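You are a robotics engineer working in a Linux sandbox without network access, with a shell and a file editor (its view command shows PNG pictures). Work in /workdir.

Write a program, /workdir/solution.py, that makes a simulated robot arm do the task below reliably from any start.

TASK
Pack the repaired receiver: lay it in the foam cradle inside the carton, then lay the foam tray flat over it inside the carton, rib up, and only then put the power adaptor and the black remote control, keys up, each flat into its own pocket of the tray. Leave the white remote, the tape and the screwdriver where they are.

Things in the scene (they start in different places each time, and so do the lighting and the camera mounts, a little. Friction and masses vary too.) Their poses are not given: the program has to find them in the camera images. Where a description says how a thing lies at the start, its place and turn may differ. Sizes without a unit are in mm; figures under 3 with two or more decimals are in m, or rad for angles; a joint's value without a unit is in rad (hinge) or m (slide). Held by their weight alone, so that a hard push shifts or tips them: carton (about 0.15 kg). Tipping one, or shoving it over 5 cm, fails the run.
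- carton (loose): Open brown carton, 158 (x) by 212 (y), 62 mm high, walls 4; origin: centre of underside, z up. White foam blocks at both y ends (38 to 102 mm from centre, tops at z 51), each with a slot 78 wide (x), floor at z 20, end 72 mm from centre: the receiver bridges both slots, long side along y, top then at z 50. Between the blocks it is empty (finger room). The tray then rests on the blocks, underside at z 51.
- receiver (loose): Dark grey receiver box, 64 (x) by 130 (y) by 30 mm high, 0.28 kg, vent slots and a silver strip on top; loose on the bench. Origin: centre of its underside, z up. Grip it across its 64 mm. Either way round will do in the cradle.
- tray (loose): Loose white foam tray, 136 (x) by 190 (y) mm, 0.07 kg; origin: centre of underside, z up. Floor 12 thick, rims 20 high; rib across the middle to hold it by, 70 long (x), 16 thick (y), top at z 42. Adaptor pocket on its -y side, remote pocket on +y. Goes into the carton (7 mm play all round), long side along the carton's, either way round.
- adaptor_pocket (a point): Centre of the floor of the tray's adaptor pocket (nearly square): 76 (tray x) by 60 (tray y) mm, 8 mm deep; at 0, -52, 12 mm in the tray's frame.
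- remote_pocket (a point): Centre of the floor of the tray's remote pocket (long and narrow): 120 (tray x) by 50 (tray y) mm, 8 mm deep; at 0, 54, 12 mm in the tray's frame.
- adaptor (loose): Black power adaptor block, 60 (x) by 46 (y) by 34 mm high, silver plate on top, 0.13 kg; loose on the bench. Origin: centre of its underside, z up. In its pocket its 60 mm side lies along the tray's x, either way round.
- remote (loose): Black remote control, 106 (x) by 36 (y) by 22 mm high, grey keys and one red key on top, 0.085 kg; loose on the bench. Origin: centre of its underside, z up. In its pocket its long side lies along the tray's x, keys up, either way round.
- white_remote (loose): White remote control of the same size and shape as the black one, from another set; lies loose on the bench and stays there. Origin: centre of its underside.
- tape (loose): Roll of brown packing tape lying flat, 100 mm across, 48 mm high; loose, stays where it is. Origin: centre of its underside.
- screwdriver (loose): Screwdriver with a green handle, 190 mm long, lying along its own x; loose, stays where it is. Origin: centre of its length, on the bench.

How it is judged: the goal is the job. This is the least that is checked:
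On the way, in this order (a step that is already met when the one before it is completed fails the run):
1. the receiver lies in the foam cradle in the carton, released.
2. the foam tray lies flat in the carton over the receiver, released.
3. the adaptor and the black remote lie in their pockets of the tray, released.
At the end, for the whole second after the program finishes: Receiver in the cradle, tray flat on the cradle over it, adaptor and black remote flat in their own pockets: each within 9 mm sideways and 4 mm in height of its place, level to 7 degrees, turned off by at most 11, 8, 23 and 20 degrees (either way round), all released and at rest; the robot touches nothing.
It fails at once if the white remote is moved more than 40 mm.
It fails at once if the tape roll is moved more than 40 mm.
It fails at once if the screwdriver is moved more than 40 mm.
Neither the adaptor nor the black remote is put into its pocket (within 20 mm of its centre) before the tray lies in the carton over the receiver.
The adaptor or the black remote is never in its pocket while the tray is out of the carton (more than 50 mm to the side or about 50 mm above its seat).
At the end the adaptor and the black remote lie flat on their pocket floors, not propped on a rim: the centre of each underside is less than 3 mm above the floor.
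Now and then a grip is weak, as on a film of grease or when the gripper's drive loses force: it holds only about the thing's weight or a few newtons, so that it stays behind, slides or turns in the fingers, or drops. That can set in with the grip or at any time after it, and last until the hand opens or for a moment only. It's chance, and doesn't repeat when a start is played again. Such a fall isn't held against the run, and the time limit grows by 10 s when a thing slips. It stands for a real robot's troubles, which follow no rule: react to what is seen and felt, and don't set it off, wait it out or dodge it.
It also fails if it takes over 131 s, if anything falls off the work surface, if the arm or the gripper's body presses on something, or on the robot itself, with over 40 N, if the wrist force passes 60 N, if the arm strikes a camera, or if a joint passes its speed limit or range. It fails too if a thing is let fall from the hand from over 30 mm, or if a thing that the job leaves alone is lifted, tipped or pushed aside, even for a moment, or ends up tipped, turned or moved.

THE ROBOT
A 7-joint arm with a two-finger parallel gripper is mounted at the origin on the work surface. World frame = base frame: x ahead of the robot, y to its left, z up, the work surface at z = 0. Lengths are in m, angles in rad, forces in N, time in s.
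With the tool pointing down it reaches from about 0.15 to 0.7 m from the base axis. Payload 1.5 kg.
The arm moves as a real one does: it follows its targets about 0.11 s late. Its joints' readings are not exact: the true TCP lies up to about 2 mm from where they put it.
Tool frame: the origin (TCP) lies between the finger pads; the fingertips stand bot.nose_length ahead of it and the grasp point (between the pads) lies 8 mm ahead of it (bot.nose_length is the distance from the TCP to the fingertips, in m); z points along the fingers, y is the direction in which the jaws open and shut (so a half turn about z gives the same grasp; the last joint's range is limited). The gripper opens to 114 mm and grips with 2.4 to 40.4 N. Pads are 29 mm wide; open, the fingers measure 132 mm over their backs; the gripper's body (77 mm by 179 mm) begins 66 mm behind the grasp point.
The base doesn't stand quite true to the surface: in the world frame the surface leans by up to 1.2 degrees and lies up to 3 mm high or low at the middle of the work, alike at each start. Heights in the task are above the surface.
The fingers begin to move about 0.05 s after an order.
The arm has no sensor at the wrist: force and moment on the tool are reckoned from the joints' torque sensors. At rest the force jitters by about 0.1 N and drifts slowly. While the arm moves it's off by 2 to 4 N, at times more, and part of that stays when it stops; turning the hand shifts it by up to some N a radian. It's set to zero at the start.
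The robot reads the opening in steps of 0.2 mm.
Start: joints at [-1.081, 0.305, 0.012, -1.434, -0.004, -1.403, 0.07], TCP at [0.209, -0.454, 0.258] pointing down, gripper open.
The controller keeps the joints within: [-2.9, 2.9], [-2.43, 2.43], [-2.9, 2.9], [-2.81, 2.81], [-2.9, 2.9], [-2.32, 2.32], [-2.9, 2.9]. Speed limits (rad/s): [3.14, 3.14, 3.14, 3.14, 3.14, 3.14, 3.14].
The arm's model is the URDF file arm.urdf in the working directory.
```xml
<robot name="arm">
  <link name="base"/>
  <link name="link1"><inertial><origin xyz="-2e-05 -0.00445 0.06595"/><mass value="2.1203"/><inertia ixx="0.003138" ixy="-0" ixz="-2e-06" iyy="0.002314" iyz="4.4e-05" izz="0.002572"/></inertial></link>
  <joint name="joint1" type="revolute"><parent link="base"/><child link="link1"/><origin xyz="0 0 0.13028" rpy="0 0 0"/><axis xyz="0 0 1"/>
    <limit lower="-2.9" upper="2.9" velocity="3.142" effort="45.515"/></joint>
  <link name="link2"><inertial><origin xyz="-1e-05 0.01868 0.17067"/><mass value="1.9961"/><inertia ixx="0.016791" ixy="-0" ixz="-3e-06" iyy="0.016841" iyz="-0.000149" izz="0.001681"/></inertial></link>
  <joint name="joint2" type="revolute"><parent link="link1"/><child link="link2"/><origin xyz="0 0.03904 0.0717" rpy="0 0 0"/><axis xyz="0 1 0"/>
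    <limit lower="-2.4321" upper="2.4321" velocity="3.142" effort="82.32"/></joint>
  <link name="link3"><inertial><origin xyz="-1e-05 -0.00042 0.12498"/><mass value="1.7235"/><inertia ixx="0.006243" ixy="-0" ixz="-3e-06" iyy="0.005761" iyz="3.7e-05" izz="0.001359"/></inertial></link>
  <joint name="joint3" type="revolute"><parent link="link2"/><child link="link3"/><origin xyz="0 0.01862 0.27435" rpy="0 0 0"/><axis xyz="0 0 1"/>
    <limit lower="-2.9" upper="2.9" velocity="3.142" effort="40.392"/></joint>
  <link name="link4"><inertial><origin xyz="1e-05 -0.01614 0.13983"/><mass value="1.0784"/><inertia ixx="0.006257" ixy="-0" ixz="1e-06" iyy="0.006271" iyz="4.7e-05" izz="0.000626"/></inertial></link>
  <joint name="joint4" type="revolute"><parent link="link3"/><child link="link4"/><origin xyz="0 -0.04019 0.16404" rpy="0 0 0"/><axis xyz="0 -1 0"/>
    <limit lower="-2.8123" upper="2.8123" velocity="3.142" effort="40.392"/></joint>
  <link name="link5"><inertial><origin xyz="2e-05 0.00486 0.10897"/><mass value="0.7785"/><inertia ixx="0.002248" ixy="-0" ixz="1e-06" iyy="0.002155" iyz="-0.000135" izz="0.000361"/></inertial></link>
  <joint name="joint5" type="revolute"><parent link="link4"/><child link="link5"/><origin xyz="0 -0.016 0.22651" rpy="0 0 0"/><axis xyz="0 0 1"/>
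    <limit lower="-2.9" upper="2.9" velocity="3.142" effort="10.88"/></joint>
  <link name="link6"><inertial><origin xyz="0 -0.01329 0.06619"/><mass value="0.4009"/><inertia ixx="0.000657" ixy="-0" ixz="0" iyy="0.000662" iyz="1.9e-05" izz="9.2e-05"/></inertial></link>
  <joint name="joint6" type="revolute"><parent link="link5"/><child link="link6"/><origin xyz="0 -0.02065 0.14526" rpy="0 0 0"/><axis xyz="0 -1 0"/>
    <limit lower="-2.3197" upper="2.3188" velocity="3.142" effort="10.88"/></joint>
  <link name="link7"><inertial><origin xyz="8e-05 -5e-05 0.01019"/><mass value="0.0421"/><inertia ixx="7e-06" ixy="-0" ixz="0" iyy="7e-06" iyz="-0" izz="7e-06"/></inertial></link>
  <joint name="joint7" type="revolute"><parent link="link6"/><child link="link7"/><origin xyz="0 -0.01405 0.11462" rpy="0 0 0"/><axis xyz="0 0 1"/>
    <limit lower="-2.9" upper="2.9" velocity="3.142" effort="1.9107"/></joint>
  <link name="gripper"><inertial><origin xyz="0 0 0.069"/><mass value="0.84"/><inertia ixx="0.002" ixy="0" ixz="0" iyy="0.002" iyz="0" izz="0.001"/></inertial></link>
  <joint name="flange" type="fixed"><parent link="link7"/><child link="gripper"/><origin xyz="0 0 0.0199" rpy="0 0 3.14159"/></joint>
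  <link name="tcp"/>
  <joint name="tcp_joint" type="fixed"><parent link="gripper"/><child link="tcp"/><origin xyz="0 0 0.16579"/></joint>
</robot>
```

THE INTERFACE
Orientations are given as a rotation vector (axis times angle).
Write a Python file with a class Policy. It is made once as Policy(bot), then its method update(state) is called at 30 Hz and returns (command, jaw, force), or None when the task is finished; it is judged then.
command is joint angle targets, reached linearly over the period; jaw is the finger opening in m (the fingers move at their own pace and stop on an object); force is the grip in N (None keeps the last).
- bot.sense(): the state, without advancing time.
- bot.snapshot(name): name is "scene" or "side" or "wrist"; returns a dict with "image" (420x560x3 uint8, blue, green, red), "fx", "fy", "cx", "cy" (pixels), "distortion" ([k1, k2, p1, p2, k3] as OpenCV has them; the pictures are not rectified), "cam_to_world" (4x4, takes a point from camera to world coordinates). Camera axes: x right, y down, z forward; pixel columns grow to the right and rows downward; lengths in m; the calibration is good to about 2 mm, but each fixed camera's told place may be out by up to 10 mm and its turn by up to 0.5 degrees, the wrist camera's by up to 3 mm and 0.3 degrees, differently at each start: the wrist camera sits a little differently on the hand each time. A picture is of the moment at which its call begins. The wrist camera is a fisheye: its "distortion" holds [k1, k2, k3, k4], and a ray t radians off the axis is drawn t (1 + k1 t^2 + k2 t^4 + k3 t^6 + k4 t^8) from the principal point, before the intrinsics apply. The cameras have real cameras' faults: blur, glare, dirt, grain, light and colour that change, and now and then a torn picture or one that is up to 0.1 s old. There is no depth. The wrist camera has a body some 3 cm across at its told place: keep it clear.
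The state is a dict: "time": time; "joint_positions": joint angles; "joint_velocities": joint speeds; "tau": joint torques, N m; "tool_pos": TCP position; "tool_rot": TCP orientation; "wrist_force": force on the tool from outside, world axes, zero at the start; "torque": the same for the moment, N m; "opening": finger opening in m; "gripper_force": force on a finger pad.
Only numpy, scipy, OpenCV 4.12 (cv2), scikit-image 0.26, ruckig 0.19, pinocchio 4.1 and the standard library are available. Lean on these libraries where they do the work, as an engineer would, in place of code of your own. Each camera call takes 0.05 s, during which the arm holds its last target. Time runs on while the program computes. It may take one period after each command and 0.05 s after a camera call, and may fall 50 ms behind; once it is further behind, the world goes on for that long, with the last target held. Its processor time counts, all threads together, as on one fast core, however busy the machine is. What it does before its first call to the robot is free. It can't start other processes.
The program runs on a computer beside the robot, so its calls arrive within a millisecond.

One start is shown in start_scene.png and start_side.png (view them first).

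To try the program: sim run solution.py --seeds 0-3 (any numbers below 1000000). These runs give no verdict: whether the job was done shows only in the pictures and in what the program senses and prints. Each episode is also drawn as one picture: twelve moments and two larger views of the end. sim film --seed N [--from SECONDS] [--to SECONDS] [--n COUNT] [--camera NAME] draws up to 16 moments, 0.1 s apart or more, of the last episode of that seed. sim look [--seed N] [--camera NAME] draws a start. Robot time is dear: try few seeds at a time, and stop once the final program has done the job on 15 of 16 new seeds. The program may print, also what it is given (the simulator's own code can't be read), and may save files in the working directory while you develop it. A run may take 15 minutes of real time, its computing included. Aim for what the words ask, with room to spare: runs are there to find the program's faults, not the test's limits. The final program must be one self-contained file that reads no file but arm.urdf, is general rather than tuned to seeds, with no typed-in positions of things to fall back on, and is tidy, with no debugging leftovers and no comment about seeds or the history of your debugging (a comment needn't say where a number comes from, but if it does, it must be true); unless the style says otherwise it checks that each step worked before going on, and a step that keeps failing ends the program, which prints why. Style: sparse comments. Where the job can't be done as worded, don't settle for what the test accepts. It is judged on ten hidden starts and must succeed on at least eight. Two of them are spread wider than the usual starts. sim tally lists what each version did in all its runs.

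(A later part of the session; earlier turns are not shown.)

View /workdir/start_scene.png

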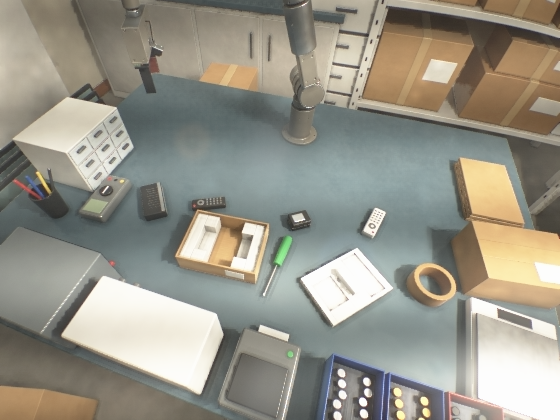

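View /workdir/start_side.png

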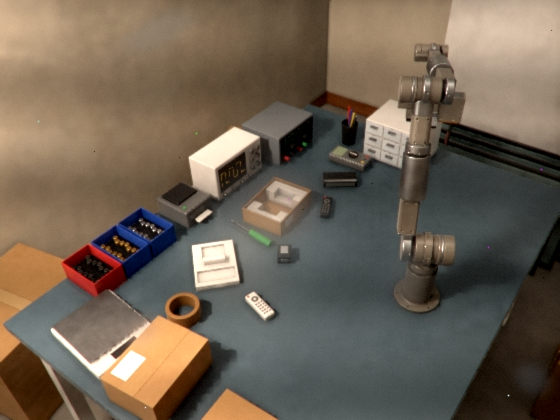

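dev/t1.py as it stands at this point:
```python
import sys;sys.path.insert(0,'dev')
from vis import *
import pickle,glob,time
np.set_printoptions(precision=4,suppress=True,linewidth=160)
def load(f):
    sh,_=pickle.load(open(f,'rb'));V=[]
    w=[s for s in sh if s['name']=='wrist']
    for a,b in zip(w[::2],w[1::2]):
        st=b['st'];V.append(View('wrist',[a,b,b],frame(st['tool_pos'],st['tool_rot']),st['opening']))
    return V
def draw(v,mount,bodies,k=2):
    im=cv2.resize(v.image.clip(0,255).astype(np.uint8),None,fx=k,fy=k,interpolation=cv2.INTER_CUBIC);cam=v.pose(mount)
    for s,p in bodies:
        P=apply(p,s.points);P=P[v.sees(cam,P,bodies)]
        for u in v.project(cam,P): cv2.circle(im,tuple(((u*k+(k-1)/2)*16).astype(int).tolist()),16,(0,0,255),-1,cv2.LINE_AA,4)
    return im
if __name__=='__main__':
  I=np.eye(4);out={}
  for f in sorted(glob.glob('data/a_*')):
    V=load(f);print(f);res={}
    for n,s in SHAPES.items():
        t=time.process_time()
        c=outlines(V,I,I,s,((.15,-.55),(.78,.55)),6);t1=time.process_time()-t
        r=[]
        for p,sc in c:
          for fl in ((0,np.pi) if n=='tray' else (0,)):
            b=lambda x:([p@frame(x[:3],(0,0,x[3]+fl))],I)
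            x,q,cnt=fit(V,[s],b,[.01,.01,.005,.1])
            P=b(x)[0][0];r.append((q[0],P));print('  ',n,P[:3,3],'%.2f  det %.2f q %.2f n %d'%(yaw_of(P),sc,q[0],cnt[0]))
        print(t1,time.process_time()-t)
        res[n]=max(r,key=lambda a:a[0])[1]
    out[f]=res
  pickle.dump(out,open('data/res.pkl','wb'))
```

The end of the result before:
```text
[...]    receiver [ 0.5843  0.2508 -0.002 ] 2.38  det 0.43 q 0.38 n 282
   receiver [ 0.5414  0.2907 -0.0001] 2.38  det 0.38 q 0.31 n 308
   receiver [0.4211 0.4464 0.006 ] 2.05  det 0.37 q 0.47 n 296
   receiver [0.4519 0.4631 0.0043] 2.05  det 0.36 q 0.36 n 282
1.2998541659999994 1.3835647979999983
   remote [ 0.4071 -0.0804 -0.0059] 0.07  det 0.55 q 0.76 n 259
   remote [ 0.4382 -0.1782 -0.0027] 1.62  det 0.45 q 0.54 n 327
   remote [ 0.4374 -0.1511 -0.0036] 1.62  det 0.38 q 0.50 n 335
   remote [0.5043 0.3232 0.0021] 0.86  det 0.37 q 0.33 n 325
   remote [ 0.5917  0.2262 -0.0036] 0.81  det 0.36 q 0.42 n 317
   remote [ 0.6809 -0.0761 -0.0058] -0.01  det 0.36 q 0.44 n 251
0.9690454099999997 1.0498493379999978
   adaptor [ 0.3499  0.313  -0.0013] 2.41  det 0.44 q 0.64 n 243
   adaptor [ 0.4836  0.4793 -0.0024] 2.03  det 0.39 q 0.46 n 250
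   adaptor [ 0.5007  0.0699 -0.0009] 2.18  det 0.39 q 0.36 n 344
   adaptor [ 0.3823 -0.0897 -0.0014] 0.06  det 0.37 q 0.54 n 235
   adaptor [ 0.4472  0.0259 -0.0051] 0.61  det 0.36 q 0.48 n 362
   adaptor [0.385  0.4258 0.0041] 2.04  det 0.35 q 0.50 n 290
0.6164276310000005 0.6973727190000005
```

```bash
cd /workdir; cat > dev/t2.py <<'E'
from t1 import *
I=np.eye(4)
G={'data/a_931658.pkl':dict(carton=(.6087,-.3055,.21),tray=(.5525,.2117,-2.23),receiver=(.515,-.096,.65),remote=(.3263,-.3001,2.98),adaptor=(.4419,.0305,2.37)),
'data/a_945524.pkl':dict(carton=(.6872,-.1322,.03),tray=(.5454,.2906,.81),receiver=(.4774,.0435,2.17),remote=(.4382,-.1782,1.62),adaptor=(.35,.313,2.41))}
rows=[];orth=[]
for f,g in G.items():
    V=load(f);S=[SHAPES[n] for n in g]
    def b(x):
        pl=frame((.5,0,x[0]),(x[1],x[2],0))@frame((-.5,0,0))
        return [pl@frame((p[0]+x[9+3*i],p[1]+x[10+3*i],0),(0,0,p[2]+x[11+3*i])) for i,p in enumerate(g.values())],frame(x[3:6],x[6:9])
    t=time.time();x,q,c=fit(V,S,b,[.003,.015,.015]+[.002]*3+[.004]*3+[.01,.01,.1]*5,rounds=3);print(x[:9],q,c,time.time()-t)
    P,m=b(x)
    for s,p,n in zip(S,P,g):
        vs=sorted(V,key=lambda v:-v.sees(v.pose(m),apply(p,s.points)).mean()**4/np.linalg.norm(v.told[:3,3]-p[:3,3]))[:2]
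        for v in vs:
            u=v.project(v.pose(m),p[:3,3]+[0,0,.02])*4
            if n in('carton','tray'): rows.append(cv2.getRectSubPix(draw(v,m,list(zip(S,P)),4),(800,700),tuple(u)) if v is vs[0] else None)
            if n not in('carton','tray'):
                X,Y=np.meshgrid(np.arange(-80,80,.4),np.arange(80,-80,-.4))
                o=v.colours(v.project(v.pose(m),apply(p,np.dstack([X*MM,Y*MM,X*0+s.size[2]])))).clip(0,255).astype(np.uint8)
                o[::25,::3]=(0,0,255);o[::3,::25]=(0,0,255);orth.append(o)
rows=[r for r in rows if r is not None]
cv2.imwrite('m.png',np.vstack([np.hstack(rows[:2]),np.hstack(rows[2:])]))
cv2.imwrite('m0.png',np.vstack([np.hstack([orth[i],orth[i+1],orth[i+6],orth[i+7]]) for i in(0,2,4)]))
E
OMP_NUM_THREADS=1 python3 dev/t2.py
```

View /workdir/m.png

View /workdir/m0.png

```text
[-0.0011  0.0057 -0.0064 -0.0002 -0.0015 -0.0011  0.0011  0.0085 -0.0085] [0.7792 0.7637 0.6034 0.5434 0.646 ] [ 845 1087  413  268  364] 0.20731782913208008
[-0.0017  0.0087 -0.0151 -0.0022  0.001  -0.0004  0.0041  0.0104 -0.01  ] [0.7112 0.8006 0.6882 0.6299 0.6961] [686 888 377 325 258] 0.19415760040283203
```

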